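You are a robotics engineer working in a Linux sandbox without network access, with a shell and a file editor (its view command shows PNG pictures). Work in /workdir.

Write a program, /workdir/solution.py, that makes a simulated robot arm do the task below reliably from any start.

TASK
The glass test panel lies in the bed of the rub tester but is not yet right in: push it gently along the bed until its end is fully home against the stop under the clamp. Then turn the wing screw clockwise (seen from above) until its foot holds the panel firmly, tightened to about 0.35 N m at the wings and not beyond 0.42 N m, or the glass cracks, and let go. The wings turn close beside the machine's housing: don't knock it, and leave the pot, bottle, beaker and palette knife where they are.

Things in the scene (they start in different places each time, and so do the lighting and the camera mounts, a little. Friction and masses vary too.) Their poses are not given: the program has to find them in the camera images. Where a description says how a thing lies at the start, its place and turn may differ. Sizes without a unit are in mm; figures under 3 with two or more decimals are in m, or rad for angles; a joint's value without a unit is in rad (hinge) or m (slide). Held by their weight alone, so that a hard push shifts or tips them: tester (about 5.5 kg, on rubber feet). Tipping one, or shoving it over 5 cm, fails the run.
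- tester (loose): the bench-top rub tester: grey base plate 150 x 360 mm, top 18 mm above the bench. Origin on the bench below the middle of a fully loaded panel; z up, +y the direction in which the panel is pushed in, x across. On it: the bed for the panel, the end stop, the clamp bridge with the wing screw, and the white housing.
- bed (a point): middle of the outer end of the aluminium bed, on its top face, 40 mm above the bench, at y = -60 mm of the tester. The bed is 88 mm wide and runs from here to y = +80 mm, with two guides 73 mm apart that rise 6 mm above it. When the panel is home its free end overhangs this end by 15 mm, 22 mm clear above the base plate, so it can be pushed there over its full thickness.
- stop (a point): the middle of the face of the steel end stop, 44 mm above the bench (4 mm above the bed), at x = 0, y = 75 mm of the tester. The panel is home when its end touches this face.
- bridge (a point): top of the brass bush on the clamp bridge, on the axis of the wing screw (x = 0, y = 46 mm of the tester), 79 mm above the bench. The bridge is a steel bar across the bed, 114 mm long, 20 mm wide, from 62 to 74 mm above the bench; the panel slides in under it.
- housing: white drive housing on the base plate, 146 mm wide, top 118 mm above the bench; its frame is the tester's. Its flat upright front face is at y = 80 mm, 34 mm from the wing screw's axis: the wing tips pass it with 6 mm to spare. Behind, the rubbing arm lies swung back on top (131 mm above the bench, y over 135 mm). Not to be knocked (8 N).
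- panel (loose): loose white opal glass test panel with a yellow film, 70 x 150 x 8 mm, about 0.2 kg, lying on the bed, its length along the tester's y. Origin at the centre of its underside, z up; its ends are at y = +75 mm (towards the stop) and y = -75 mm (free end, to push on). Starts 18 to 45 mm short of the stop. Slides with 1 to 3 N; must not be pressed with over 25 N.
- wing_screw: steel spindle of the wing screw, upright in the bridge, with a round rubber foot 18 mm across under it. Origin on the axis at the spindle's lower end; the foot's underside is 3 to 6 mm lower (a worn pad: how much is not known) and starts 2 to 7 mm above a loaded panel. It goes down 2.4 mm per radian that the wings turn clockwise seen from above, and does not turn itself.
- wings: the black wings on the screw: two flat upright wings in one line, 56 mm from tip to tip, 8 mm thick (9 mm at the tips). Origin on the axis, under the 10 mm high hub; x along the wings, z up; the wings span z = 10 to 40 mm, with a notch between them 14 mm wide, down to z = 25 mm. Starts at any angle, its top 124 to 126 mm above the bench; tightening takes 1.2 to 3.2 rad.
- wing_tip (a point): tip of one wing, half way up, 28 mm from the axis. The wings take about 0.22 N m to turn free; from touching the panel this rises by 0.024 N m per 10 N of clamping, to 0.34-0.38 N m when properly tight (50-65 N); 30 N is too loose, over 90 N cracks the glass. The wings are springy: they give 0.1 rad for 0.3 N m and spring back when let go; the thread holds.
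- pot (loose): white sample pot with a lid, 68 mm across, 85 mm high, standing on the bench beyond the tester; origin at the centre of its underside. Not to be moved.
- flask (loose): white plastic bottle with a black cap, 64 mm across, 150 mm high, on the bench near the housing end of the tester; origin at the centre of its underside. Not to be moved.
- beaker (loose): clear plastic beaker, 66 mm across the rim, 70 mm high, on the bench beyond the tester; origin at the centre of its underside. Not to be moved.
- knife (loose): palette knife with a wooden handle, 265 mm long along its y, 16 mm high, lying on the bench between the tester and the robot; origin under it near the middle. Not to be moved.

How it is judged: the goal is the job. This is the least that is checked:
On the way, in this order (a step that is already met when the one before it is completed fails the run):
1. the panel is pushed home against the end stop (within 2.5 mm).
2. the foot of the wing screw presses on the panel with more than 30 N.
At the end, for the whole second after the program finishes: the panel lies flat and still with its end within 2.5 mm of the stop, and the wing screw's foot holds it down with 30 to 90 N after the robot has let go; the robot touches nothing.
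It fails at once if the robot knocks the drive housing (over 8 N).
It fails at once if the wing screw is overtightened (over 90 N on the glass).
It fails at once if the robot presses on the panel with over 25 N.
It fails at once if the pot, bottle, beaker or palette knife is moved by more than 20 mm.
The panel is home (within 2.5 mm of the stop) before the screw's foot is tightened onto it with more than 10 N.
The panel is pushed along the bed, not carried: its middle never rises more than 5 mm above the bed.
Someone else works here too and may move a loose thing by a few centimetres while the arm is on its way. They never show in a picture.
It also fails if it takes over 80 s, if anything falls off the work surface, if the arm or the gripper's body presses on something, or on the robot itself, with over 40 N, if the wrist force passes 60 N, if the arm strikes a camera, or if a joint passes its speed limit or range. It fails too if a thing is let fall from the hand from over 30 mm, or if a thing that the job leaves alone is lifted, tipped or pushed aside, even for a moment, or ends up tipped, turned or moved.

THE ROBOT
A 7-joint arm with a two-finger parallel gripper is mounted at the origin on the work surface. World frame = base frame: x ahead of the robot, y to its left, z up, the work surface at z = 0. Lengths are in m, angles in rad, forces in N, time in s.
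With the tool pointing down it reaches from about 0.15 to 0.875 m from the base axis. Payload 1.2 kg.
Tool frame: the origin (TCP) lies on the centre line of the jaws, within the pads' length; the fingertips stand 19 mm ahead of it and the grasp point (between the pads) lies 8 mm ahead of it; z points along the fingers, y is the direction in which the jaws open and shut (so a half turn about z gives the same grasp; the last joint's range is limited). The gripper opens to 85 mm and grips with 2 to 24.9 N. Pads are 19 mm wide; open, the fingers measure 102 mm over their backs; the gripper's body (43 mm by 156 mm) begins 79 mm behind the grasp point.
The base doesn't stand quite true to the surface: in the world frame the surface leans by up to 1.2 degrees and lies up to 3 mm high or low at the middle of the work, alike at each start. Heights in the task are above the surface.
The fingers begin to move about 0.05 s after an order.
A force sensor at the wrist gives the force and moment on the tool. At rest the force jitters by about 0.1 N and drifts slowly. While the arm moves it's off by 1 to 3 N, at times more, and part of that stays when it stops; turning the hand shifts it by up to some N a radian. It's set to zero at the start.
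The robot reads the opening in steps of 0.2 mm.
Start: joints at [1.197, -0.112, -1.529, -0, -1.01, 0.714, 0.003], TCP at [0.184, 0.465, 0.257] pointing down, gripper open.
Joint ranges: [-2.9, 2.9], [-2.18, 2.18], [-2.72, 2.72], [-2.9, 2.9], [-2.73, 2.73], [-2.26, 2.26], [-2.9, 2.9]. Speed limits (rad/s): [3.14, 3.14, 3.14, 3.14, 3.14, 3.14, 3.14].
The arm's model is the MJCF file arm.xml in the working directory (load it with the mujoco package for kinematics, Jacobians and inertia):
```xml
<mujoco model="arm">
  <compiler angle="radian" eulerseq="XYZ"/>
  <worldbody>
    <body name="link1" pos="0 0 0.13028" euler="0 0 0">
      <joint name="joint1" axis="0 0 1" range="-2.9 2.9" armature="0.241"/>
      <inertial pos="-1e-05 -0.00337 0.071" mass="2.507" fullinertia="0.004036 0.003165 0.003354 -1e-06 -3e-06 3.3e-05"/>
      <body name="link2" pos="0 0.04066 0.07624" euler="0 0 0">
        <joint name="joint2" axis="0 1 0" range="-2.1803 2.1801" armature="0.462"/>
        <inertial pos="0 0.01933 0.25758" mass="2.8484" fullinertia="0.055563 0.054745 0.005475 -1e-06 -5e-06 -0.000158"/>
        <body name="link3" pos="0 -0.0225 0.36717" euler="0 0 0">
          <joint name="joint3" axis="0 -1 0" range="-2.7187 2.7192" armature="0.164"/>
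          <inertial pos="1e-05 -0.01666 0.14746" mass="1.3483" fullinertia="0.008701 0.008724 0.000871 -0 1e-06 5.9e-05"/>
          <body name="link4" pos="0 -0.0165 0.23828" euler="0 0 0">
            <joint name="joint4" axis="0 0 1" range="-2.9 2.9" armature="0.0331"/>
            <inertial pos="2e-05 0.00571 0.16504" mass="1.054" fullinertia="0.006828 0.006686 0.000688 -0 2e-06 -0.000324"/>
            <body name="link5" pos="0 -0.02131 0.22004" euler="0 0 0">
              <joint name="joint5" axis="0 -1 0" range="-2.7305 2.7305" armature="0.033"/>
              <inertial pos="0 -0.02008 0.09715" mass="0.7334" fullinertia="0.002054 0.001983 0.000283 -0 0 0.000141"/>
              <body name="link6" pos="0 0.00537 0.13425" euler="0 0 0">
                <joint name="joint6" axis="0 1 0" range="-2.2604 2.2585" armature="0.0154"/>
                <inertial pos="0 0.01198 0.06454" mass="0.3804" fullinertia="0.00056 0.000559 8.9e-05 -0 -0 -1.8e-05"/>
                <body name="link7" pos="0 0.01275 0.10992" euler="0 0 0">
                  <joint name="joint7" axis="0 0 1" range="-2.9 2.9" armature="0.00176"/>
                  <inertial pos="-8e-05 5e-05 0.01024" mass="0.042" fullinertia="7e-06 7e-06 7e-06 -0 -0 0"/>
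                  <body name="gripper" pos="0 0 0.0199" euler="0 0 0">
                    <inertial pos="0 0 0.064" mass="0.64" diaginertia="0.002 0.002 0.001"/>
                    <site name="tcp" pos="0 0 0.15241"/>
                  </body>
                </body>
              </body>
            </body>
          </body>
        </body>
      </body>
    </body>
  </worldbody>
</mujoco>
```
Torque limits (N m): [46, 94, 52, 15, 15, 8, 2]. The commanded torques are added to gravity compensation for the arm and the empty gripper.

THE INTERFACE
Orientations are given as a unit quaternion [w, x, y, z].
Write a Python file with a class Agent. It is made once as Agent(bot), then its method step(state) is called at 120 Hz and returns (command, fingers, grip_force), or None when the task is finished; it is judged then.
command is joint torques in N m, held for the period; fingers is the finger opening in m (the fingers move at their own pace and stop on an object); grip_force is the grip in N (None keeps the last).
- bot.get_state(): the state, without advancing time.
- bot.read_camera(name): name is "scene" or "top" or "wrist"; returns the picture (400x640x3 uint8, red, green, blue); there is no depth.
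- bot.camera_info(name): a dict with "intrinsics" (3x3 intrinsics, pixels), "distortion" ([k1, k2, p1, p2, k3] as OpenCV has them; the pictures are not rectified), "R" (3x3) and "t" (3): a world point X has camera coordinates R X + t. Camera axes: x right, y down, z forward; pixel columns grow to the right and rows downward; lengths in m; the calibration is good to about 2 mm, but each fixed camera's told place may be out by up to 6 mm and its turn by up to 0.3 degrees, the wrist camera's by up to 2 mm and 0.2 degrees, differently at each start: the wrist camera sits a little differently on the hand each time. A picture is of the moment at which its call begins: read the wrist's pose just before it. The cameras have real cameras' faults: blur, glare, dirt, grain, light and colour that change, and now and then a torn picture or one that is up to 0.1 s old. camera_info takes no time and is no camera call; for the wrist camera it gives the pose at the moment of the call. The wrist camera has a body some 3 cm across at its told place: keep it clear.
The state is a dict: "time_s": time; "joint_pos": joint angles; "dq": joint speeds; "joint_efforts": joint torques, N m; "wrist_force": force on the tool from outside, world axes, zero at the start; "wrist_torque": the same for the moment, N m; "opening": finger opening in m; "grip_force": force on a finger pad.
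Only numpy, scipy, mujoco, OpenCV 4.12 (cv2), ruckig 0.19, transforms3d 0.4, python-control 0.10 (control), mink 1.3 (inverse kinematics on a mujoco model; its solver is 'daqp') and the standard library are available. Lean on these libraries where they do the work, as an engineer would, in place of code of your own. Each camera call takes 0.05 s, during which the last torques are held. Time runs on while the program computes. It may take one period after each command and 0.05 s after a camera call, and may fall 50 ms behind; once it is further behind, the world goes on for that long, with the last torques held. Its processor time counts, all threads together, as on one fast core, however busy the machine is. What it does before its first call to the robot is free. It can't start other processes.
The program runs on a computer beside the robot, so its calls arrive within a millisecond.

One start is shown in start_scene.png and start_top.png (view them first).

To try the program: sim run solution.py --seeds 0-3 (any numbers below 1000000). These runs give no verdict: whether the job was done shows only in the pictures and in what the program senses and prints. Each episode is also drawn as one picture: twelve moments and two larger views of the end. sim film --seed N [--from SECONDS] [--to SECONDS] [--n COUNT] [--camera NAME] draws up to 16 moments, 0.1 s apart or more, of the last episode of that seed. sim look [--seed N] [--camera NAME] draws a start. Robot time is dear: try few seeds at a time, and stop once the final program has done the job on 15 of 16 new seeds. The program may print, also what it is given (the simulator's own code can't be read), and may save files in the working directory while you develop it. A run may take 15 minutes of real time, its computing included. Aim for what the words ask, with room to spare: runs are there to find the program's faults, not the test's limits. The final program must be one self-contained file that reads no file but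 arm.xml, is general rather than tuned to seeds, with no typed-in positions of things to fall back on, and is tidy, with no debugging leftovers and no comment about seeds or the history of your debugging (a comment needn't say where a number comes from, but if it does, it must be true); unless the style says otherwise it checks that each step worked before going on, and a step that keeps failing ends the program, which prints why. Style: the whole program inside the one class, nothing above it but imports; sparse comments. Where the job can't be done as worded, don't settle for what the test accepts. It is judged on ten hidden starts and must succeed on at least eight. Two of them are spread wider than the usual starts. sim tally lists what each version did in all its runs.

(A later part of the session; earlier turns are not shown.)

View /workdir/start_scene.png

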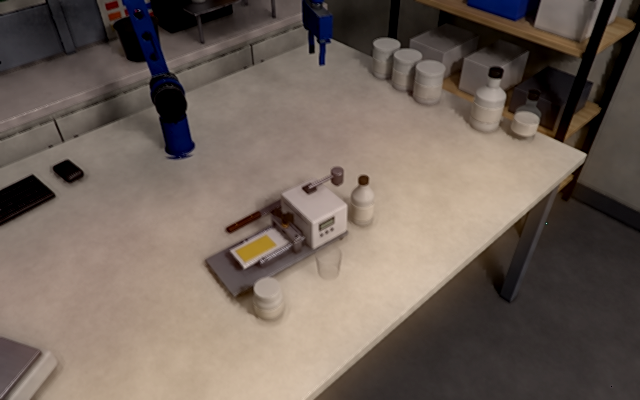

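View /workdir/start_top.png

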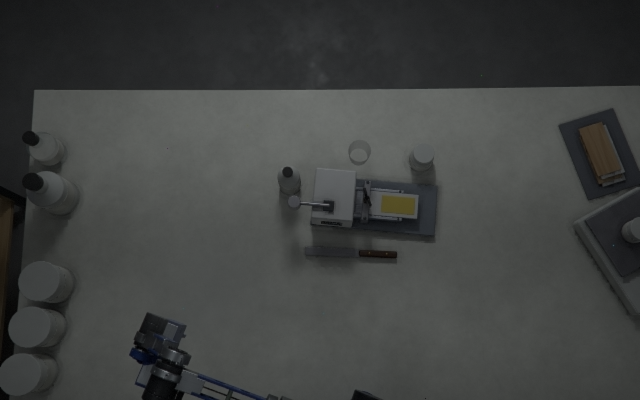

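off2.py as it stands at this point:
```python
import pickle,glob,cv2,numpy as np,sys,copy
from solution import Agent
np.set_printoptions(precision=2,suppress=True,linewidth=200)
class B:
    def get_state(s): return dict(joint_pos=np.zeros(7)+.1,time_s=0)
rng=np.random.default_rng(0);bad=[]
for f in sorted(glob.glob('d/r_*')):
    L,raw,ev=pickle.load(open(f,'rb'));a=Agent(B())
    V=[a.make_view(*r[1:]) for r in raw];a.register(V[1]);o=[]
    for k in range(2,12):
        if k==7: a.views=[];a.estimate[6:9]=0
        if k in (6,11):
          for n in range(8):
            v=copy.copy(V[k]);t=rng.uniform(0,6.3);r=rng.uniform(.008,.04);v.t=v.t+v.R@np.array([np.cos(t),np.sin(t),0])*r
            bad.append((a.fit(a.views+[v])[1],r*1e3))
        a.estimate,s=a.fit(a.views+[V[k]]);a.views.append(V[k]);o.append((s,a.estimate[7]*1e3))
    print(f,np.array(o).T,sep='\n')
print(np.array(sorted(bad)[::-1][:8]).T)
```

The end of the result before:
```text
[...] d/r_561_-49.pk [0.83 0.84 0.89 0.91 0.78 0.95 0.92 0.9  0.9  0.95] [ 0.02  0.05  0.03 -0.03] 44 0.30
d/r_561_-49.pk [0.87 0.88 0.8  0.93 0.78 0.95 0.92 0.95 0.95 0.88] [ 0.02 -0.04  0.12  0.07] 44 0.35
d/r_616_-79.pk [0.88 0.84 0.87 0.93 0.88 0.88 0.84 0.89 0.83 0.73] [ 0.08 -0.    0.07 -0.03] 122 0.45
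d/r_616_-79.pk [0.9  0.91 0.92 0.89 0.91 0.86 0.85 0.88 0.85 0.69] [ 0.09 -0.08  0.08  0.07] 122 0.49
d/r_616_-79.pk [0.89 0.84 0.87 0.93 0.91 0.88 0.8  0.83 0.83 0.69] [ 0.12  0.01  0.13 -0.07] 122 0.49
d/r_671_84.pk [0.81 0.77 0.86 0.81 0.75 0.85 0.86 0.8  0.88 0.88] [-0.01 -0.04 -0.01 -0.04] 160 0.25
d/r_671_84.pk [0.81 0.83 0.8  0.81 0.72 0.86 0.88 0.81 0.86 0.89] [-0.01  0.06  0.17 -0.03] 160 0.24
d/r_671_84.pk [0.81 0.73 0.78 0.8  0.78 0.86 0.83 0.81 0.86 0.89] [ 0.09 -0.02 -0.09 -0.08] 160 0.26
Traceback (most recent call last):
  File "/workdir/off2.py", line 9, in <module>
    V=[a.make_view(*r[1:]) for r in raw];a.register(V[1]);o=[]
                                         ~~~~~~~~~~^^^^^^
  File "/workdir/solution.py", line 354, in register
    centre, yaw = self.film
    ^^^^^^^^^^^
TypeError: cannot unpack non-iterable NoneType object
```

```bash
cd /workdir; sed -i 's/;a.register(V\[1\])/;a.film=a.find_film(V[1]);a.register(V[1])/; s/    V=\[a.make/    if len(ev)>12: continue\n    V=[a.make/' off2.py; OMP_NUM_THREADS=1 python off2.py | tail -2; cat solution.py; awk 'length>120' solution.py
```

```text
[[ 0.44  0.31  0.24  0.12  0.12  0.11  0.08  0.06]
 [ 8.53 13.62 30.48 37.12 34.55 10.25 26.28 26.88]]
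import itertools
from types import SimpleNamespace

import cv2
import mink
import mujoco
import numpy as np
from ruckig import InputParameter, Ruckig, Trajectory
from scipy.ndimage import map_coordinates
from scipy.optimize import least_squares
from scipy.spatial.transform import Rotation


class Agent:
    """Pushes the test panel home in the rub tester and tightens the wing screw on it.

    The job is a generator that yields once per control period. It moves a tool
    reference (x, y, z, yaw, pitch, roll), which a joint servo follows.
    """

    class Failure(Exception):
        pass

    DT = 1 / 120
    DOWN = np.diag([-1.0, 1.0, -1.0])
    KP = np.array([700, 1400, 700, 90, 120, 45, 8.0])
    KD = np.array([30, 58, 21, 4.0, 4.0, 1.9, 0.22])
    FRICTION = np.array([1.2, 2.4, 2.2, 0.22, 0.3, 0.15, 0.04])
    LINK_TRUST = np.array([0.02, 1, 1, 0.03, 1, 0.03, 1])
    PLAY = 0.005
    WRIST_RANGE = 2.75
    FINGERTIP = 0.019
    OPEN, AJAR = 0.085, 0.024

    # In the tester's frame, with the panel home. FILM: half width and both ends; BOLTS: |x|, y, z, radius.
    PANEL_TOP = 0.048
    PANEL_END = -0.075
    FILM = (0.0247, -0.0655, 0.029)
    BOLTS = ((0.052, 0.046, 0.0752, 0.0046), (0.0396, -0.05, 0.0466, 0.0031))
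    WINGS = np.array([0, 0.046, 0.085])
    PITCH = 0.0024
    # Where the hand goes, and how it is turned, for the close views.
    STATIONS = (((0, 0.07, 0.18), np.pi / 2), ((0, 0.035, 0.18), np.pi / 2),
                ((-0.02, 0.015, 0.18), 0.0), ((0, 0.015, 0.18), -np.pi / 2))

    # The estimate: tester place and turn, panel (x, y, skew), wrist camera's error.
    PLACE, TURN, PANEL, CAMERA = slice(0, 3), slice(3, 6), slice(6, 9), slice(9, 15)
    # Each entry is expected within SPREAD of zero or, where CARRIED, of its last value.
    SPREAD = np.array([0.1, 0.1, 0.01, 1, 0.015, 0.015, 0.0015, 0.005, 0.015] + [0.0012] * 3 + [0.002] * 3)
    CARRIED = np.isin(np.arange(15), (0, 1, 3, 7))

    def __init__(self, bot):
        self.bot = bot
        self.model = mujoco.MjModel.from_xml_path("arm.xml")
        self.model.opt.gravity[:] = 0
        self.data = mujoco.MjData(self.model)
        self.config = mink.Configuration(self.model)
        self.tool_task = mink.FrameTask("tcp", "site", 1.0, 0.3)
        self.posture_task = mink.PostureTask(self.model, [0, 1e-3, 1e-3, 2e-3, 1e-3, 1e-3, 0])
        self.edges = self.model_edges()

        self.state = bot.get_state()
        self.rest_posture = self.state["joint_pos"].copy()
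        self.config.update(self.rest_posture)
        self.motor = self.rest_posture.copy()
        self.speed, self.integral, self.mean_torque = np.zeros((3, 7))
        place, axes = self.tool()
        self.pose = np.r_[place, Rotation.from_matrix(axes @ self.DOWN).as_euler("zyx")]
        self.wrench, self.wrench_zero = np.zeros((2, 6))
        self.fingers = self.OPEN
        self.coasting = False
        self.estimate = np.zeros(15)
        self.film = None
        self.views = []
        self.turned = 0.0
        self.free_torques = []
        self.job = self.run()

    def step(self, state):
        self.state = state
        self.wrench += 0.15 * (np.r_[state["wrist_force"], state["wrist_torque"]] - self.wrench)
        try:
            next(self.job)
        except StopIteration:
            return None
        return self.servo(), self.fingers, 24.9

    # ---- the job

    def run(self):
        try:
            yield from self.attempt("finding the tester", self.survey)
            yield from self.attempt("pushing the panel home", self.push_panel)
            yield from self.attempt("tightening the screw", self.tighten)
            yield from self.attempt("checking the result", self.inspect)
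            print("Done: the panel is home and clamped.")
        except self.Failure as reason:
            print(f"Stopped: {reason}")
            yield from self.withdraw()

    def attempt(self, name, action):
        for _ in range(3):
            try:
                return (yield from action())
            except self.Failure as reason:
                print(f"{self.now():.1f} s, {name}: {reason}")
                yield from self.withdraw()
            if self.now() > 62:
                break
        raise self.Failure(f"{name} keeps failing")

    def withdraw(self):
        """Lets go and rises straight up, clear of everything."""
        self.fingers = max(self.fingers, self.AJAR)
        yield from self.wait(0.4)
        goal = self.pose.copy()
        goal[2] = max(goal[2], 0.18)
        yield from self.move(goal, 0.15)
        self.fingers = self.OPEN
        yield from self.wait(0.5)

    def descend(self, goal):
        yield from self.zero_wrench()
        if (yield from self.move(goal, 0.035, settle=0.3, until=lambda: np.linalg.norm(self.load()[:3]) > 5.5)):
            raise self.Failure("the fingers touched something on the way down")

    def push_panel(self):
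        if not self.views:
            yield from self.survey()
        turn, height, pad = -np.pi / 2, 0.034 + self.FINGERTIP, 0.0095
        home = self.PANEL_END - pad
        start = home + self.panel_travel() - 0.012
        yield from self.move(self.at((0, start, 0.16), turn), settle=0.3)
        yield from self.observe()
        self.views = []
        self.fingers = self.AJAR
        yield from self.move(self.at((0, start, 0.09), turn))
        yield from self.descend(self.at((0, start, height), turn))
        yield from self.zero_wrench()

        along = self.axes(self.estimate)[:, 1]
        for y, speed in ((home - 0.005, 0.02), (home + 0.025, 0.008)):
            stopped = yield from self.move(self.at((0, y, height), turn), speed,
                                           until=lambda: -self.load()[:3] @ along > 8)
            if stopped:
                break
        yield from self.wait(0.2)
        reached = (self.tool()[0] - self.world((0, 0, height))) @ along
        yield from self.move(self.at((0, reached - 0.012, height), turn), 0.04)
        if not stopped:
            raise self.Failure("the stop was not felt")
        yield from self.withdraw()

        self.estimate[self.PANEL] = 0, min(reached - home, 0), 0
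        yield from self.scan(self.STATIONS[::-1])
        self.check_home()

    def is_home(self):
        return self.panel_travel() > -0.0015

    def check_home(self):
        if not self.is_home():
            raise self.Failure(f"the panel is {-1000 * self.panel_travel():.1f} mm short of the stop")

    def tighten(self):
        if not self.views:
            yield from self.survey()
        if not self.is_home():
            yield from self.push_panel()
        angle = yield from self.find_wings()
        yield from self.move(self.over_wings(angle, 0.17), settle=0.3)
        yield from self.observe()
        self.views = []
        while True:
            yield from self.grip_wings()
            torque = yield from self.turn_wings()
            angle = self.pose[3] - self.estimate[self.TURN][0]
            yield from self.withdraw()
            if torque:
                print(f"Tightened to {torque:.3f} N m after {self.turned:.2f} rad.")
                return
            yield from self.move(self.over_wings(angle, 0.17))

    def inspect(self):
        yield from self.locate()
        self.check_home()

    def over_wings(self, angle, height):
        """The pose across the wings that leaves the last joint most room to turn clockwise."""
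        place = self.world(self.WINGS)
        straight = np.arctan2(place[1], place[0]) - self.estimate[self.TURN][0]
        wrist = (straight - angle + self.WRIST_RANGE) % np.pi - self.WRIST_RANGE
        return self.at((*self.WINGS[:2], height), straight - wrist)

    def grip_wings(self):
        # The pads reach down past the notch, to just above the hub.
        height = self.wings_origin()[2] + 0.013 + self.FINGERTIP
        self.fingers = self.AJAR
        yield from self.wait(0.6)
        yield from self.descend(np.r_[self.world((*self.WINGS[:2], height)), self.pose[3:]])
        yield from self.zero_wrench()
        for opening in np.r_[np.linspace(self.AJAR, 0, 90), np.zeros(40)]:
            self.fingers = opening
            self.comply()
            yield
        if not 0.005 < self.state["opening"] < 0.015:
            raise self.Failure(f"the jaws closed to {1000 * self.state['opening']:.1f} mm, not on the wings")

    def turn_wings(self):
        """Turns clockwise and unwinds the wings' spring. Returns the torque if tight, None at the wrist's limit."""
        rate, start, tight, trouble = 0.0, self.pose[3], None, None
        while self.state["joint_pos"][6] < self.WRIST_RANGE:
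            torque, swept = self.screw_torque(), start - self.pose[3]
            if swept > 0.35 and torque < 0.3:
                self.free_torques.append(torque)
            free = np.percentile(self.free_torques, 40) if len(self.free_torques) > 30 else 0.22
            if torque > np.clip(free + 0.13, 0.34, 0.365):
                tight = torque
                break
            if np.linalg.norm(self.load()[:3]) > 20:
                trouble = "the wings push the hand aside"
            elif self.turned + swept > 4.5 or swept > 0.8 and torque < 0.08:
                trouble = "the screw does not take up the torque"
            if trouble:
                break
            rate += np.clip((0.5 if torque < free + 0.06 else 0.15) - rate, -3 * self.DT, 1.5 * self.DT)
            self.pose[3] -= rate * self.DT
            self.pose[2] -= self.PITCH * rate * self.DT * (torque > 0.15)
            self.comply()
            yield
        end = self.pose[3]
        while self.screw_torque() > 0.04 and self.pose[3] < end + 0.3:
            self.pose[3] += 0.3 * self.DT
            self.comply()
            yield
        self.turned += max(start - self.pose[3], 0)
        if trouble:
            raise self.Failure(trouble)
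        return tight

    def comply(self):
        """Lets the hand give way to steady forces, so that it stays on the screw's axis."""
        force = self.load()[:3]
        self.pose[:3] += np.clip(0.0008 * (force - np.clip(force, -1.5, 1.5)), -0.005, 0.005) * self.DT

    def screw_torque(self):
        return -self.load()[3:] @ self.tool()[1][:, 2]

    def load(self):
        return self.wrench - self.wrench_zero

    def zero_wrench(self):
        readings = []
        for _ in self.wait(0.25):
            readings.append(self.wrench.copy())
            yield
        self.wrench_zero = np.mean(readings, axis=0)

    # ---- seeing

    def locate(self):
        """Starts a new fit with a wide wrist view from above where the film was last seen."""
        self.views = []
        for camera in ("top", "scene") * 3:
            if not self.film:
                self.film = self.find_film((yield from self.picture(camera)))
        if not self.film:
            raise self.Failure("no yellow film in the fixed cameras")
        centre, yaw = self.film
        bearing = np.arctan2(centre[1], centre[0])
        yaw = bearing + (yaw - bearing + np.pi / 2) % np.pi - np.pi / 2
        yield from self.move(np.r_[centre[:2], 0.25, yaw, 0, 0], settle=0.3)
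        for dodge in self.dodges(self.pose.copy()):
            yield from dodge
            view = yield from self.picture("wrist")
            self.film = self.find_film(view)
            if self.film and self.register(view):
                return
        raise self.Failure("the tester is not where the film was seen")

    def survey(self):
        """Fits the tester and the panel to close views from three sides."""
        yield from self.locate()
        yield from self.scan(self.STATIONS)

    def scan(self, stations):
        for place, turn in stations:
            yield from self.move(self.at(place, turn), settle=0.3)
            yield from self.observe()

    def observe(self):
        """Adds a wrist picture to the fit; it must agree with the earlier ones."""
        station = self.pose.copy()
        for dodge in self.dodges(station):
            yield from dodge
            if self.accept((yield from self.picture("wrist"))):
                if not np.allclose(self.pose, station):
                    yield from self.move(station)
                return
        self.views = []
        raise self.Failure("the tester or the panel is not where it was")

    def dodges(self, station):
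        """Moves to make before each try at a picture; the last gets past glare or dirt on the lens."""
        forward = 0.04 * np.array([np.cos(station[3]), np.sin(station[3])])
        return (self.wait(0), self.wait(0.1), self.move(station + np.r_[-forward, 0.01, 0, 0, 0], settle=0.3))

    def accept(self, view):
        estimate, support = self.fit(self.views + [view])
        if support < 0.45:
            return False
        self.views.append(view)
        self.estimate = estimate
        return True

    def picture(self, camera):
        yield from self.coast()
        info = self.bot.camera_info(camera)
        return self.make_view(self.bot.read_camera(camera), info, self.tool())

    @staticmethod
    def make_view(image, info, tool):
        rgb = cv2.undistort(image, info["intrinsics"], info["distortion"]).astype(np.float32)
        rgb = cv2.GaussianBlur(rgb, (0, 0), 0.7)
        bench = np.median(rgb[80:320:4, 120:520:4].reshape(-1, 3), axis=0) + 1
        red, green, blue = cv2.split(rgb / bench)
        dark = -np.log((red + green + blue) / 3 + 0.08)
        yellow = 1.6 * (np.minimum(red, green) - blue) / (np.minimum(red, green) + 0.15)
        return SimpleNamespace(K=info["intrinsics"], R=info["R"], t=info["t"], tool=tool,
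                               eye=-info["R"].T @ info["t"], dark=dark, yellow=yellow)

    def find_film(self, view):
        """Centre and yaw (up to a half turn) of the yellow patch that is most like the film."""
        size = np.array([2 * self.FILM[0], self.FILM[2] - self.FILM[1]])
        yellow = cv2.GaussianBlur(view.yellow, (0, 0), 1.0)
        best, found = 0, None
        for level in (0.06, 0.1, 0.15, 0.22, 0.32, 0.45, 0.6):
            outlines, _ = cv2.findContours((yellow > level).astype(np.uint8), cv2.RETR_EXTERNAL,
                                           cv2.CHAIN_APPROX_SIMPLE)
            for outline in (o[:, 0] for o in outlines if cv2.contourArea(o) > 150):
                rays = np.c_[outline, np.ones(len(outline))] @ np.linalg.inv(view.K).T @ view.R
                flat = view.eye + rays * (self.PANEL_TOP - view.eye[2]) / rays[:, 2:]
                flat = flat[:, :2].astype(np.float32)
                centre, sides, angle = cv2.minAreaRect(flat)
                misfit = np.abs(np.sort(sides) / size - 1).max()
                score = cv2.contourArea(flat) / (np.prod(sides) + 1e-9) - 2 * misfit
                if score > max(best, 0.3) and 0.2 < np.hypot(*centre) < 0.9:
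                    yaw = np.radians(angle + 90 * (sides[0] > sides[1]))
                    best, found = score, (np.r_[centre, self.PANEL_TOP], yaw)
        return found

    def register(self, view):
        """From the film, tries both directions and all panel travels for the best match of the bolts."""
        centre, yaw = self.film
        bolts = ~self.edges.film
        best = -np.inf
        for flip, skew in itertools.product((0, np.pi), (-0.02, 0, 0.02)):
            axes = Rotation.from_euler("z", yaw + flip + skew).as_matrix()
            slides = np.array([(x, y, 0) for x in (-0.0015, 0, 0.0015) for y in np.arange(-0.075, 0.004, 0.001)])
            origins = centre - (slides + [0, sum(self.FILM[1:]) / 2, self.PANEL_TOP]) @ axes.T
            points = origins[:, None] + self.edges.points[bolts] @ axes.T
            pixels = self.project(view, points)
            normals = self.unit(self.project(view, points + 1e-3 * self.edges.normals[bolts] @ axes.T) - pixels)
            scores = self.contrast(view.dark, pixels, normals).mean(axis=1)
            k = scores.argmax()
            if scores[k] > best:
                best = scores[k]
                self.estimate = np.r_[origins[k], yaw + flip + skew, 0, 0, slides[k, :2], -skew, np.zeros(6)]
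        return self.accept(view)

    def model_edges(self):
        """Points and outward normals on the outlines of the film and of the four black bolt heads."""
        half, near, far = self.FILM
        rows = []
        for side, y in ((-1, near), (1, far)):
            rows += [(side * half, v, self.PANEL_TOP, side, 0, 0, 1) for v in np.linspace(near, far, 16)[1:-1]]
            rows += [(u, y, self.PANEL_TOP, 0, side, 0, 1) for u in np.linspace(-half, half, 12)[1:-1]]
            for (x, v, z, radius), a in itertools.product(self.BOLTS, np.arange(16) * np.pi / 8):
                rows.append((side * x + radius * np.cos(a), v + radius * np.sin(a), z, np.cos(a), np.sin(a), 0, 0))
        rows = np.array(rows)
        film = rows[:, 6] > 0
        return SimpleNamespace(points=rows[:, :3], normals=rows[:, 3:6], film=film, ends=film & (rows[:, 4] != 0))

    def edge_points(self, estimate, offset=0.0):
        points = self.edges.points + offset * self.edges.normals
        x, y, skew = estimate[self.PANEL]
        points += self.edges.film[:, None] * np.c_[x - skew * points[:, 1], y + skew * points[:, 0], 0 * points[:, 2]]
        return estimate[self.PLACE] + points @ self.axes(estimate).T

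    def visible(self, view, points):
        """Which world points are hidden neither by the clamp and the housing nor by the open fingers."""
        tester = (self.estimate[self.PLACE], self.axes(self.estimate))
        boxes = [(tester, (-0.073, 0.08, 0), (0.073, 0.2, 0.118)),
                 (tester, (-0.057, 0.036, 0.062), (0.057, 0.056, 0.073)),
                 (tester, (-0.026, 0.02, 0.095), (0.026, 0.072, 0.125)),
                 (view.tool, (-0.012, 0.04, -0.08), (0.012, 0.07, 0.021)),
                 (view.tool, (-0.012, -0.07, -0.08), (0.012, -0.04, 0.021))]
        pixels = self.project(view, points)
        seen = ((pixels > 12) & (pixels < (628, 372))).all(axis=1)
        for (origin, axes), low, high in boxes:
            spans = (np.array([low, high])[:, None] - (view.eye - origin) @ axes) / ((points - view.eye) @ axes)
            seen &= spans.min(axis=0).max(axis=1) > np.minimum(spans.max(axis=0).min(axis=1), 1)
        return seen

    def match_edges(self, view, estimate, slack):
        """The picture's edge next to each model edge, after shifting the model up to `slack` pixels."""
        points = self.edge_points(estimate)
        pixels = self.project(view, points, estimate)
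        normals = self.unit(self.project(view, self.edge_points(estimate, 1e-3), estimate) - pixels)
        seen = self.visible(view, points)

        def contrast(where):
            return np.where(self.edges.film, self.contrast(view.yellow, where, normals),
                            self.contrast(view.dark, where, normals))

        shifts = np.array(list(itertools.product(range(-slack, slack + 1, 2), repeat=2)))
        pixels = pixels + shifts[(contrast(pixels + shifts[:, None]) @ seen).argmax()]
        steps = np.arange(-3, 3.1, 0.25)
        profile = contrast(pixels + steps[:, None, None] * normals)
        peak = profile.argmax(axis=0)
        found = seen & (profile.max(axis=0) > 0.25) & (peak > 0) & (peak < len(steps) - 1)
        return SimpleNamespace(view=view, pixels=pixels + steps[peak, None] * normals, normals=normals,
                               seen=seen, found=found)

    def fit(self, views):
        """Least-squares estimate from the views, and the share of the last view's edges that agree."""
        prior = self.estimate * self.CARRIED

        def misses(x):
            points = self.edge_points(x)
            return [((self.project(m.view, points, x) - m.pixels) * m.normals).sum(axis=1) for m in matches]

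        def residuals(x):
            return np.concatenate([miss[m.found] for miss, m in zip(misses(x), matches)]
                                  + [0.7 * (x - prior) / self.SPREAD])

        estimate = self.estimate
        for slack in (10, 0):
            matches = [self.match_edges(v, estimate, slack * (v is views[-1])) for v in views]
            estimate = least_squares(residuals, estimate, loss="soft_l1", f_scale=0.7,
                                     x_scale="jac", ftol=1e-3, max_nfev=8).x
        last = matches[-1]
        agree = last.found & (np.abs(misses(estimate)[-1]) < 1.2)
        parts = [self.edges.film, ~self.edges.film]
        if last.seen[self.edges.ends].sum() >= 8:
            parts.append(self.edges.ends)
        support = min(agree[part].sum() / max(last.seen[part].sum(), 8) for part in parts)
        return estimate, support

    def find_wings(self):
        """Angle of the wings in the tester's frame, up to a half turn."""
        angles = np.radians(np.arange(0, 180, 2))
        scores = []
        for view in self.views:
            yield from self.coast()
            scores.append(self.wing_scores(view, angles))
        scores = np.mean(scores, axis=0)
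        best = angles[scores.argmax()]
        rival = scores[np.abs(np.sin(angles - best)) > 0.35].max()
        if scores.max() < rival + 0.06:
            self.views = []
            raise self.Failure("the angle of the wings is not clear")
        return best

    def wing_scores(self, view, angles):
        """How well a dark outline of the wings at each angle matches the picture."""
        def pillar(x, radius, *heights):
            return np.array([(x + radius * np.cos(a), radius * np.sin(a), z)
                             for a in np.arange(8) * np.pi / 4 for z in heights])

        wing = np.r_[pillar(0.0095, 0.003, 0.0125, 0.038), pillar(0.0235, 0.0035, 0.0125, 0.038)]
        post = pillar(0, 0.006, 0, 0.026)
        origin, axes = self.world(self.wings_origin()), self.axes(self.estimate)
        corner = self.project(view, origin + 0.025 * axes[:, 2], self.estimate) - 80
        patch = cv2.getRectSubPix(view.dark.astype(np.float32), (161, 161), tuple(corner + 80))
        slope = np.array(np.gradient(patch))
        slope /= np.hypot(*slope) + 0.04
        scores = []
        for angle in angles:
            turned = axes @ Rotation.from_euler("z", angle).as_matrix()
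            mask = np.zeros(patch.shape, np.uint8)
            for part in (wing, wing * (-1, 1, 1), post):
                outline = self.project(view, origin + part @ turned.T, self.estimate) - corner
                cv2.fillConvexPoly(mask, cv2.convexHull(np.int32(16 * outline)), 255, shift=4)
            rim = np.array(np.gradient(cv2.GaussianBlur(mask.astype(np.float32), (0, 0), 1.0)))
            scores.append((rim * slope).sum() / np.hypot(*rim).sum())
        return np.array(scores)

    def project(self, view, points, estimate=None):
        local = points @ view.R.T + view.t
        if estimate is not None:
            shift, turn = estimate[self.CAMERA].reshape(2, 3)
            local = local @ cv2.Rodrigues(turn)[0].T + shift
        return (local @ view.K.T)[..., :2] / local[..., 2:]

    @staticmethod
    def contrast(image, pixels, normals):
        """Drop in value across outlines from inside to outside, squashed into -1..1."""
        inner, outer = (map_coordinates(image, np.moveaxis(pixels + side * normals, -1, 0)[::-1], order=1, mode="nearest")
                        for side in (-1, 1))
        return (inner - outer) / (np.abs(inner - outer) + 0.15)

    @staticmethod
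    def unit(vectors):
        return vectors / np.linalg.norm(vectors, axis=-1, keepdims=True)

    def axes(self, estimate):
        return Rotation.from_euler("zyx", estimate[self.TURN]).as_matrix()

    def world(self, point):
        return self.estimate[self.PLACE] + self.axes(self.estimate) @ point

    def panel_travel(self):
        return self.estimate[self.PANEL][1]

    def wings_origin(self):
        return self.WINGS - (0, 0, self.PITCH * self.turned)

    # ---- moving

    def now(self):
        return self.state["time_s"]

    def tool(self):
        self.data.qpos[:] = self.state["joint_pos"]
        mujoco.mj_kinematics(self.model, self.data)
        return self.data.site_xpos[0].copy(), self.data.site_xmat[0].reshape(3, 3).copy()

    def at(self, place, turn):
        """Tool pose for a place and a yaw in the tester's frame, within the last joint's range."""
        place = self.world(place)
        yaw, pitch, roll = self.estimate[self.TURN]
        bearing = np.arctan2(place[1], place[0])
        wrist = (bearing - yaw - turn + np.pi) % (2 * np.pi) - np.pi
        return np.r_[place, bearing - np.clip(wrist, -self.WRIST_RANGE, self.WRIST_RANGE), pitch, roll]

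    def coast(self):
        """Sends a torque that is safe to hold through a camera call or a long computation."""
        self.coasting = True
        yield
        self.coasting = False

    def wait(self, duration):
        end = self.now() + duration
        while self.now() < end:
            yield

    def move(self, goal, speed=0.45, settle=0.0, until=lambda: False):
        """Smooth move of the reference; returns True if `until` cut it short."""
        request, path = InputParameter(6), Trajectory(6)
        request.current_position, request.target_position = self.pose, goal
        request.max_velocity = [speed] * 3 + [1.7] * 3
        request.max_acceleration = [0.8] * 3 + [4] * 3
        request.max_jerk = [4] * 3 + [20] * 3
        Ruckig(6).calculate(request, path)
        for t in np.arange(self.DT, path.duration + settle + self.DT, self.DT):
            if until():
                return True
            self.pose = np.array(path.at_time(min(t, path.duration))[0])
            yield
        return False

    def servo(self):
        turn = Rotation.from_euler("zyx", self.pose[3:]).as_matrix() @ self.DOWN
        self.tool_task.set_target(mink.SE3.from_rotation_and_translation(mink.SO3.from_matrix(turn), self.pose[:3]))
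        self.posture_task.set_target(self.config.q + 0.02 * (self.rest_posture - self.config.q))
        speed = mink.solve_ik(self.config, [self.tool_task, self.posture_task], self.DT, "daqp", 1e-8)
        self.config.integrate_inplace(speed, self.DT)
        self.data.qpos[:], self.data.qvel[:] = self.config.q, speed
        self.data.qacc[:] = np.clip((speed - self.speed) / self.DT, -6, 6)
        self.speed = speed
        mujoco.mj_inverse(self.model, self.data)

        # The gears have play: joints that gravity does not preload are held by their motor's angle.
        links, motor_speed = self.state["joint_pos"], self.state["dq"]
        self.motor += motor_speed * self.DT
        self.motor += self.LINK_TRUST * (links - self.motor)
        self.motor = np.clip(self.motor, links - self.PLAY, links + self.PLAY)
        error = self.config.q - self.motor
        limit = 2 * self.FRICTION + 0.4
        self.integral = np.clip(self.integral + 3 * self.KP * error * self.DT, -limit, limit)
        torque = (self.data.qfrc_inverse + self.KP * error + self.integral + self.KD * (speed - motor_speed)
                  + self.FRICTION * np.tanh(speed / 0.01))
        self.mean_torque += 0.15 * (torque - self.mean_torque)
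        return 0.5 * self.mean_torque if self.coasting else torque
        inner, outer = (map_coordinates(image, np.moveaxis(pixels + side * normals, -1, 0)[::-1], order=1, mode="nearest")
```

```bash
cd /workdir; python - <<'E'
s=open('solution.py').read()
s=s.replace('''        inner, outer = (map_coordinates(image, np.moveaxis(pixels + side * normals, -1, 0)[::-1], order=1, mode="nearest")
                        for side in (-1, 1))
''','''        sides = np.stack([pixels - normals, pixels + normals])
        inner, outer = map_coordinates(image, [sides[..., 1], sides[..., 0]], order=1, mode="nearest")
''')
open('solution.py','w').write(s)
E
OMP_NUM_THREADS=1 python off2.py | tail -5 && sim run solution.py --seeds 1000-1007
```

```text
d/r_671_84.pk
[[  0.85   0.83   0.88   0.85   0.75   0.88   0.86   0.84   0.86   0.89]
 [-33.28 -33.17 -33.36 -33.39 -33.3    0.63   0.53   0.51   0.48   0.46]]
[[ 0.44  0.31  0.24  0.12  0.12  0.11  0.08  0.06]
 [ 8.53 13.62 30.48 37.12 34.55 10.25 26.28 26.88]]
seed 1000: ran (42.86 s, 0.05 s of it while the program computed)
  peaks (forces smoothed over 0.04 s; joint_speed as a share of its limit): {'wrist_N': 7.79, 'joint_speed': 0.56}
  printed:
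    Tightened to 0.363 N m after 2.04 rad.
    Done: the panel is home and clamped.
seed 1001: ran (44.66 s, 0.21 s of it while the program computed)
  peaks (forces smoothed over 0.04 s; joint_speed as a share of its limit): {'wrist_N': 7.9, 'joint_speed': 0.62}
  printed:
    Tightened to 0.353 N m after 1.74 rad.
    Done: the panel is home and clamped.
seed 1002: ran (42.35 s, 0.06 s of it while the program computed)
  peaks (forces smoothed over 0.04 s; joint_speed as a share of its limit): {'wrist_N': 7.99, 'joint_speed': 0.55}
  printed:
    Tightened to 0.347 N m after 2.40 rad.
    Done: the panel is home and clamped.
seed 1003: ran (44.32 s, 0.05 s of it while the program computed)
  peaks (forces smoothed over 0.04 s; joint_speed as a share of its limit): {'wrist_N': 7.7, 'joint_speed': 0.63}
  printed:
    Tightened to 0.363 N m after 2.36 rad.
    Done: the panel is home and clamped.
seed 1004: ran (44.46 s, 0.11 s of it while the program computed)
  peaks (forces smoothed over 0.04 s; joint_speed as a share of its limit): {'wrist_N': 8.14, 'joint_speed': 0.63}
  printed:
    Tightened to 0.354 N m after 2.64 rad.
    Done: the panel is home and clamped.
seed 1005: ran (51.88 s, 0.06 s of it while the program computed)
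  peaks (forces smoothed over 0.04 s; joint_speed as a share of its limit): {'wrist_N': 7.92, 'joint_speed': 0.6}
  printed:
    Tightened to 0.354 N m after 2.74 rad.
    Done: the panel is home and clamped.
seed 1006: ran (41.34 s, 0.06 s of it while the program computed)
  peaks (forces smoothed over 0.04 s; joint_speed as a share of its limit): {'wrist_N': 7.87, 'joint_speed': 0.55}
  printed:
    Tightened to 0.360 N m after 1.74 rad.
    Done: the panel is home and clamped.
seed 1007: ran (43.15 s, 0.05 s of it while the program computed)
  peaks (forces smoothed over 0.04 s; joint_speed as a share of its limit): {'wrist_N': 8.25, 'joint_speed': 0.62}
  printed:
    Tightened to 0.344 N m after 2.38 rad.
    Done: the panel is home and clamped.
seed 1000 drawn, picture: /workdir/pics/film_26_1000.png
seed 1001 drawn, picture: /workdir/pics/film_26_1001.png
seed 1002 drawn, picture: /workdir/pics/film_26_1002.png
seed 1003 drawn, picture: /workdir/pics/film_26_1003.png
seed 1004 drawn, picture: /workdir/pics/film_26_1004.png
seed 1005 drawn, picture: /workdir/pics/film_26_1005.png
seed 1006 drawn, picture: /workdir/pics/film_26_1006.png
seed 1007 drawn, picture: /workdir/pics/film_26_1007.png
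8 run
```

```bash
cd /workdir; sim run solution.py --seeds 1008-1015 | grep -v drawn; sim tally solution.py | tail -25; python -c "
import cv2,glob,numpy as np
F=sorted(glob.glob('pics/film_*_10[01][0-9].png'),key=lambda f:f[-8:]);print(len(F))
I=[cv2.resize(cv2.imread(f)[675:,:600],(480,360)) for f in F]
cv2.imwrite('pics/m.png',np.vstack([np.hstack(I[k:k+4]) for k in range(0,16,4)]))
I=[np.hstack([cv2.imread(f)[40:200,40:290],cv2.imread(f)[490:650,940:1190]]) for f in F]
cv2.imwrite('pics/a.png',np.vstack([np.hstack(I[k:k+4]) for k in range(0,16,4)]))"
```

View /workdir/pics/m.png

View /workdir/pics/a.png

```text
seed 1008: ran (39.78 s, 0.13 s of it while the program computed)
  peaks (forces smoothed over 0.04 s; joint_speed as a share of its limit): {'wrist_N': 7.83, 'joint_speed': 0.56}
  printed:
    Tightened to 0.357 N m after 1.80 rad.
    Done: the panel is home and clamped.
seed 1009: ran (42.55 s, 0.05 s of it while the program computed)
  peaks (forces smoothed over 0.04 s; joint_speed as a share of its limit): {'wrist_N': 8.04, 'joint_speed': 0.55}
  printed:
    Tightened to 0.342 N m after 2.58 rad.
    Done: the panel is home and clamped.
seed 1010: ran (41.24 s, 0.12 s of it while the program computed)
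  peaks (forces smoothed over 0.04 s; joint_speed as a share of its limit): {'wrist_N': 8.53, 'joint_speed': 0.56}
  printed:
    Tightened to 0.351 N m after 2.08 rad.
    Done: the panel is home and clamped.
seed 1011: ran (42.1 s, 0.06 s of it while the program computed)
  peaks (forces smoothed over 0.04 s; joint_speed as a share of its limit): {'wrist_N': 8.25, 'joint_speed': 0.55}
  printed:
    Tightened to 0.344 N m after 2.32 rad.
    Done: the panel is home and clamped.
seed 1012: ran (40.82 s, 0.06 s of it while the program computed)
  peaks (forces smoothed over 0.04 s; joint_speed as a share of its limit): {'wrist_N': 8.44, 'joint_speed': 0.56}
  printed:
    Tightened to 0.354 N m after 1.66 rad.
    Done: the panel is home and clamped.
seed 1013: ran (44.51 s, 0.05 s of it while the program computed)
  peaks (forces smoothed over 0.04 s; joint_speed as a share of its limit): {'wrist_N': 7.87, 'joint_speed': 0.63}
  printed:
    Tightened to 0.341 N m after 2.38 rad.
    Done: the panel is home and clamped.
seed 1014: ran (41.88 s, 0.12 s of it while the program computed)
  peaks (forces smoothed over 0.04 s; joint_speed as a share of its limit): {'wrist_N': 8.09, 'joint_speed': 0.56}
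  printed:
    Tightened to 0.365 N m after 1.97 rad.
    Done: the panel is home and clamped.
seed 1015: ran (42.18 s, 0.14 s of it while the program computed)
  peaks (forces smoothed over 0.04 s; joint_speed as a share of its limit): {'wrist_N': 8.7, 'joint_speed': 0.56}
  printed:
    Tightened to 0.357 N m after 1.52 rad.
    Done: the panel is home and clamped.
8 run
version 1, probe.py: 1 runs, on seeds 0; peak wrist force 1 N, highest fall 0 mm, largest shift of a thing to be left alone 0 mm
version 2, ex1.py: 2 runs, on seeds 1-2; peak wrist force 26 N, highest fall 0 mm, largest shift of a thing to be left alone 0 mm
version 3, ex2.py: 1 runs, on seeds 9; peak wrist force 5 N, highest fall 0 mm, largest shift of a thing to be left alone 0 mm
version 4, ex2.py: 5 runs, on seeds 1,4,8-9,11; peak wrist force 2 N, highest fall 0 mm, largest shift of a thing to be left alone 0 mm
version 5, dev.py: 1 runs, on seeds 4; peak wrist force 8 N, highest fall 0 mm, largest shift of a thing to be left alone 0 mm
version 6, dev.py: 6 runs, on seeds 1,9,11,20-22; peak wrist force 8 N, highest fall 0 mm, largest shift of a thing to be left alone 0 mm
version 7, devA.py: 1 runs, on seeds 4; peak wrist force 8 N, highest fall 0 mm, largest shift of a thing to be left alone 0 mm
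version 8, devB.py: 1 runs, on seeds 23; peak wrist force 8 N, highest fall 0 mm, largest shift of a thing to be left alone 0 mm
version 9, solution.py as it stands: 16 runs, on seeds 1000-1015; peak wrist force 9 N, highest fall 0 mm, largest shift of a thing to be left alone 0 mm
16
```

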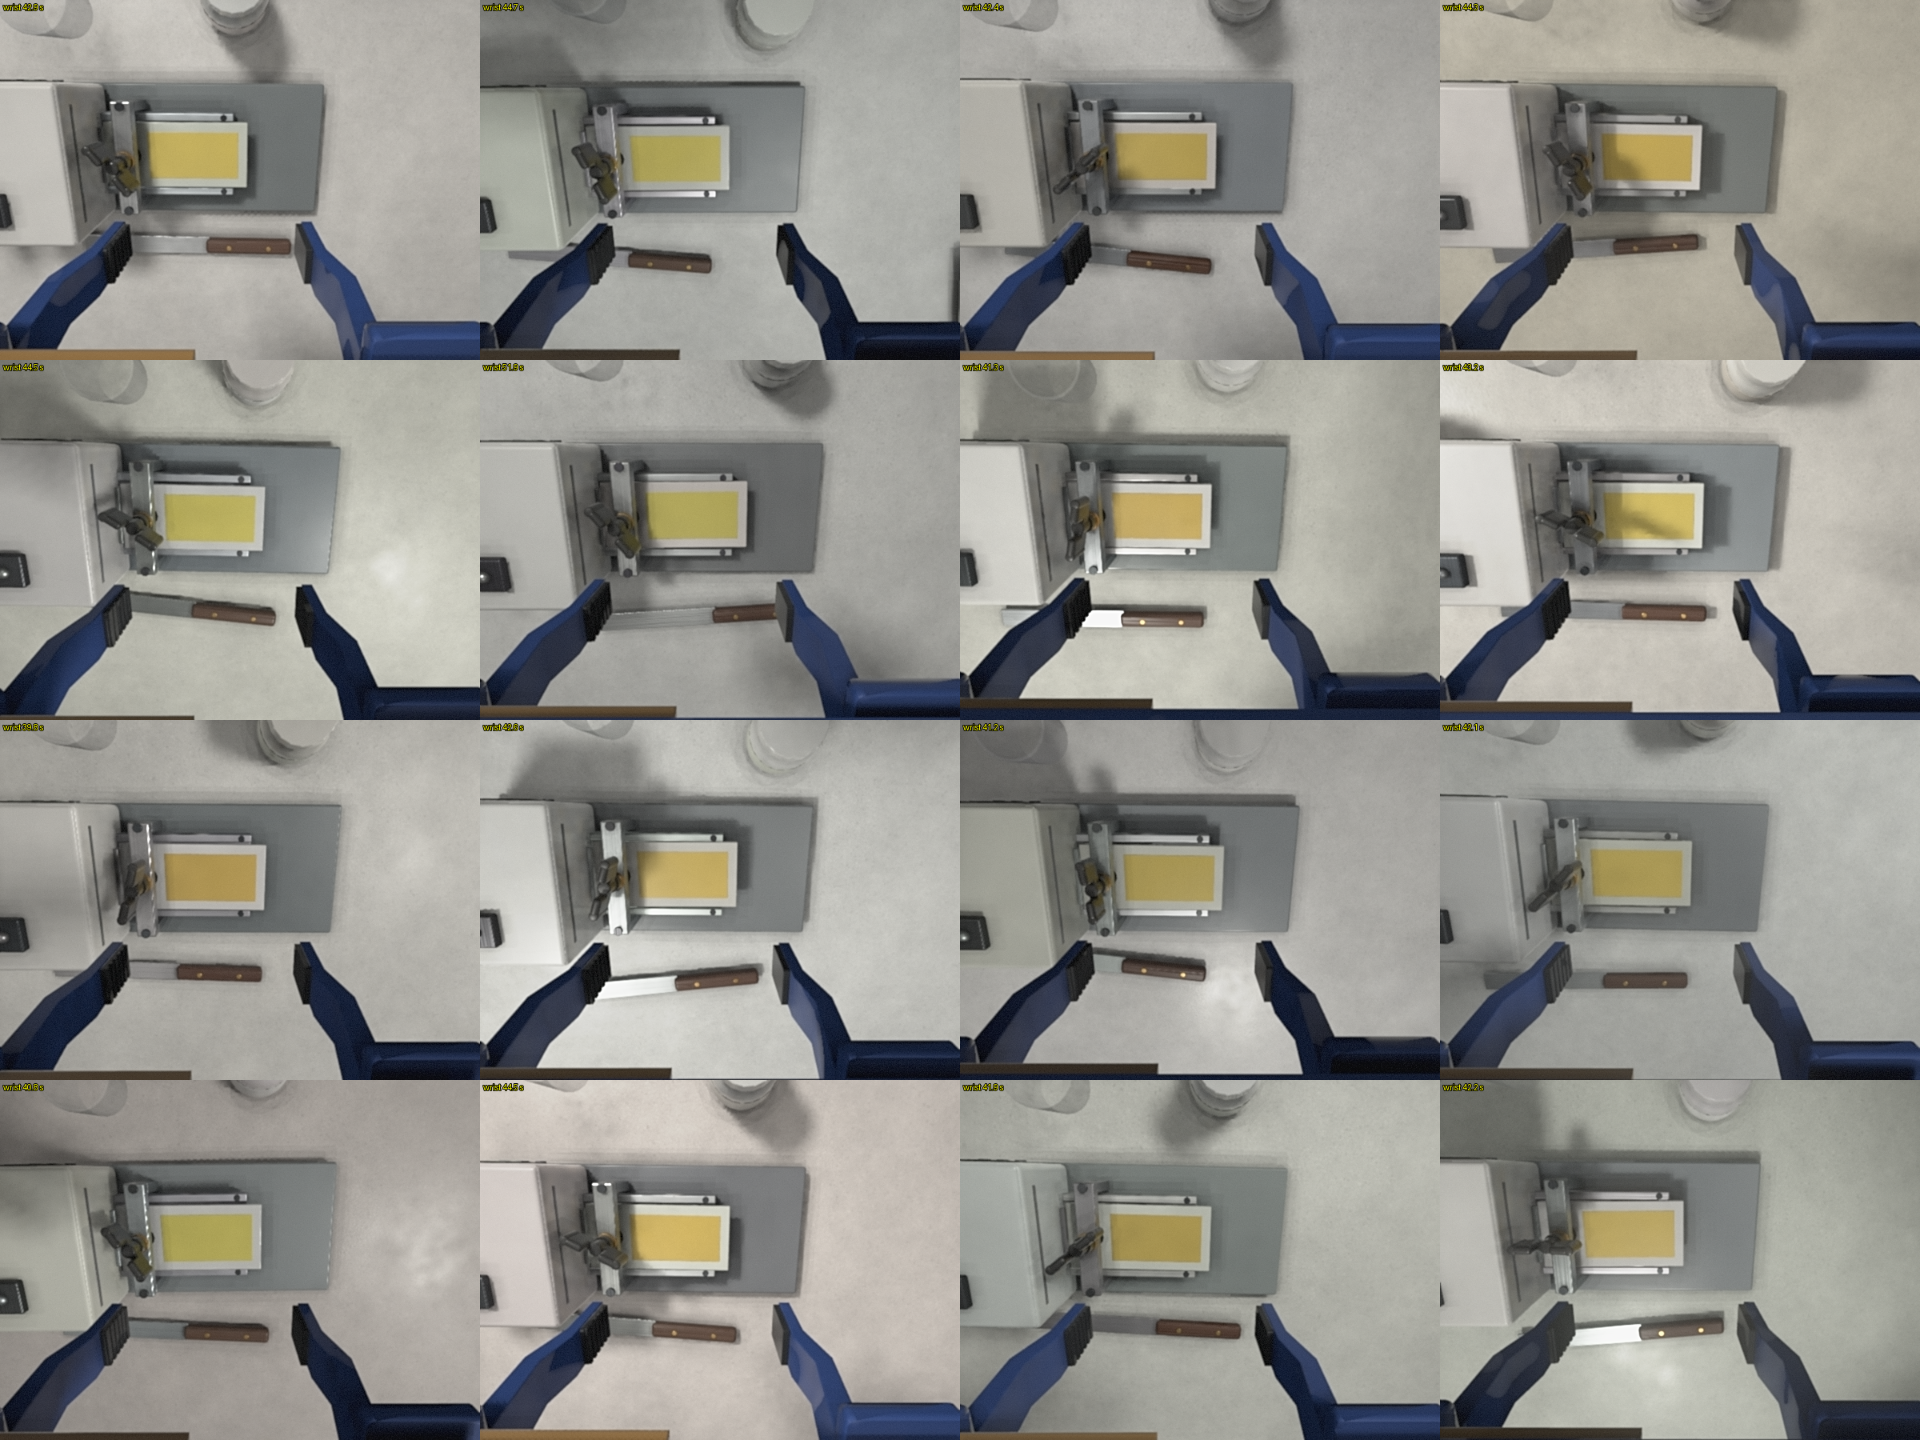

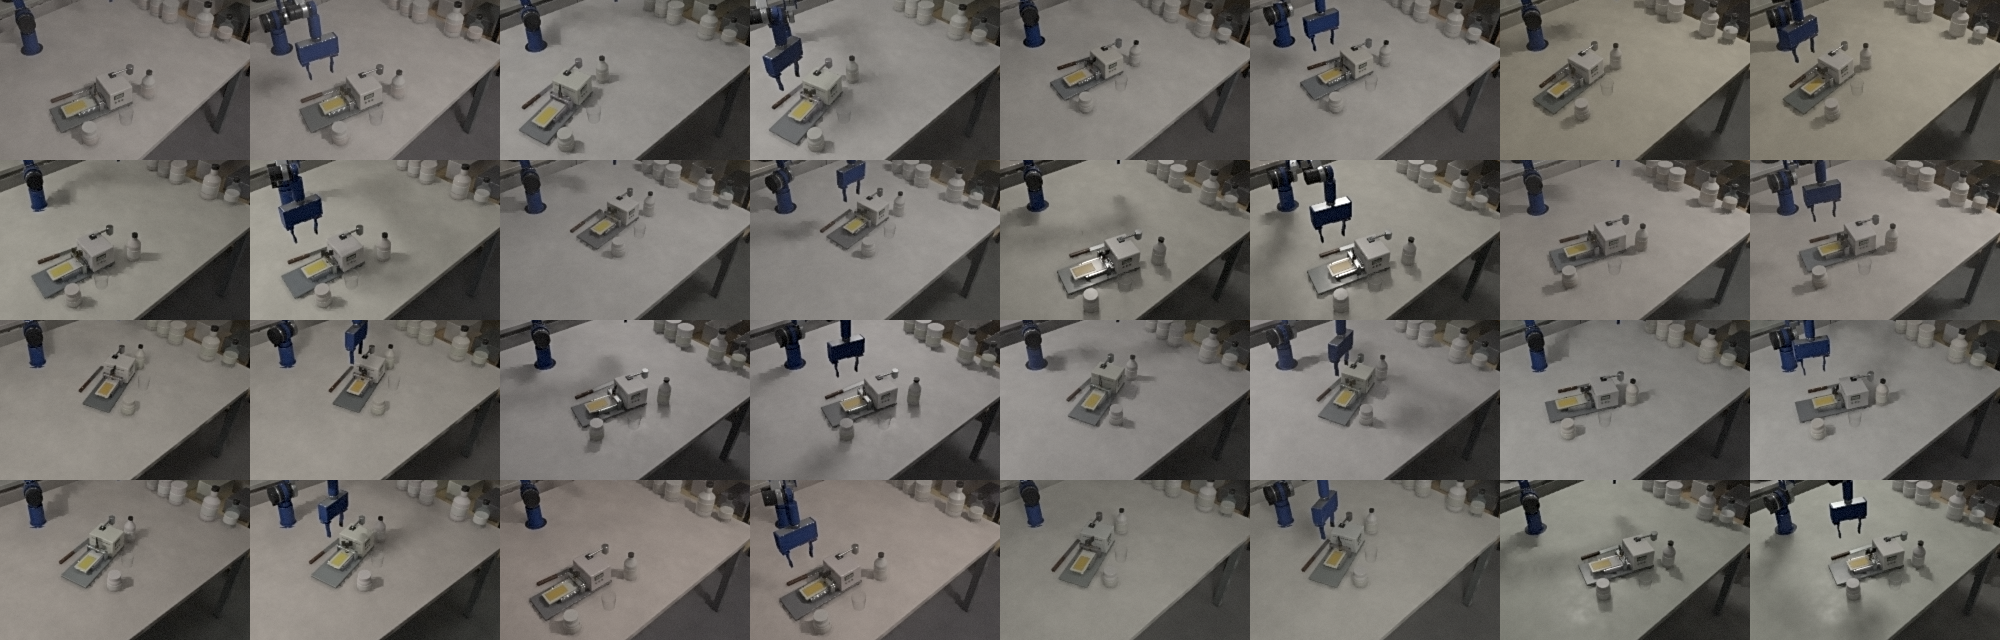

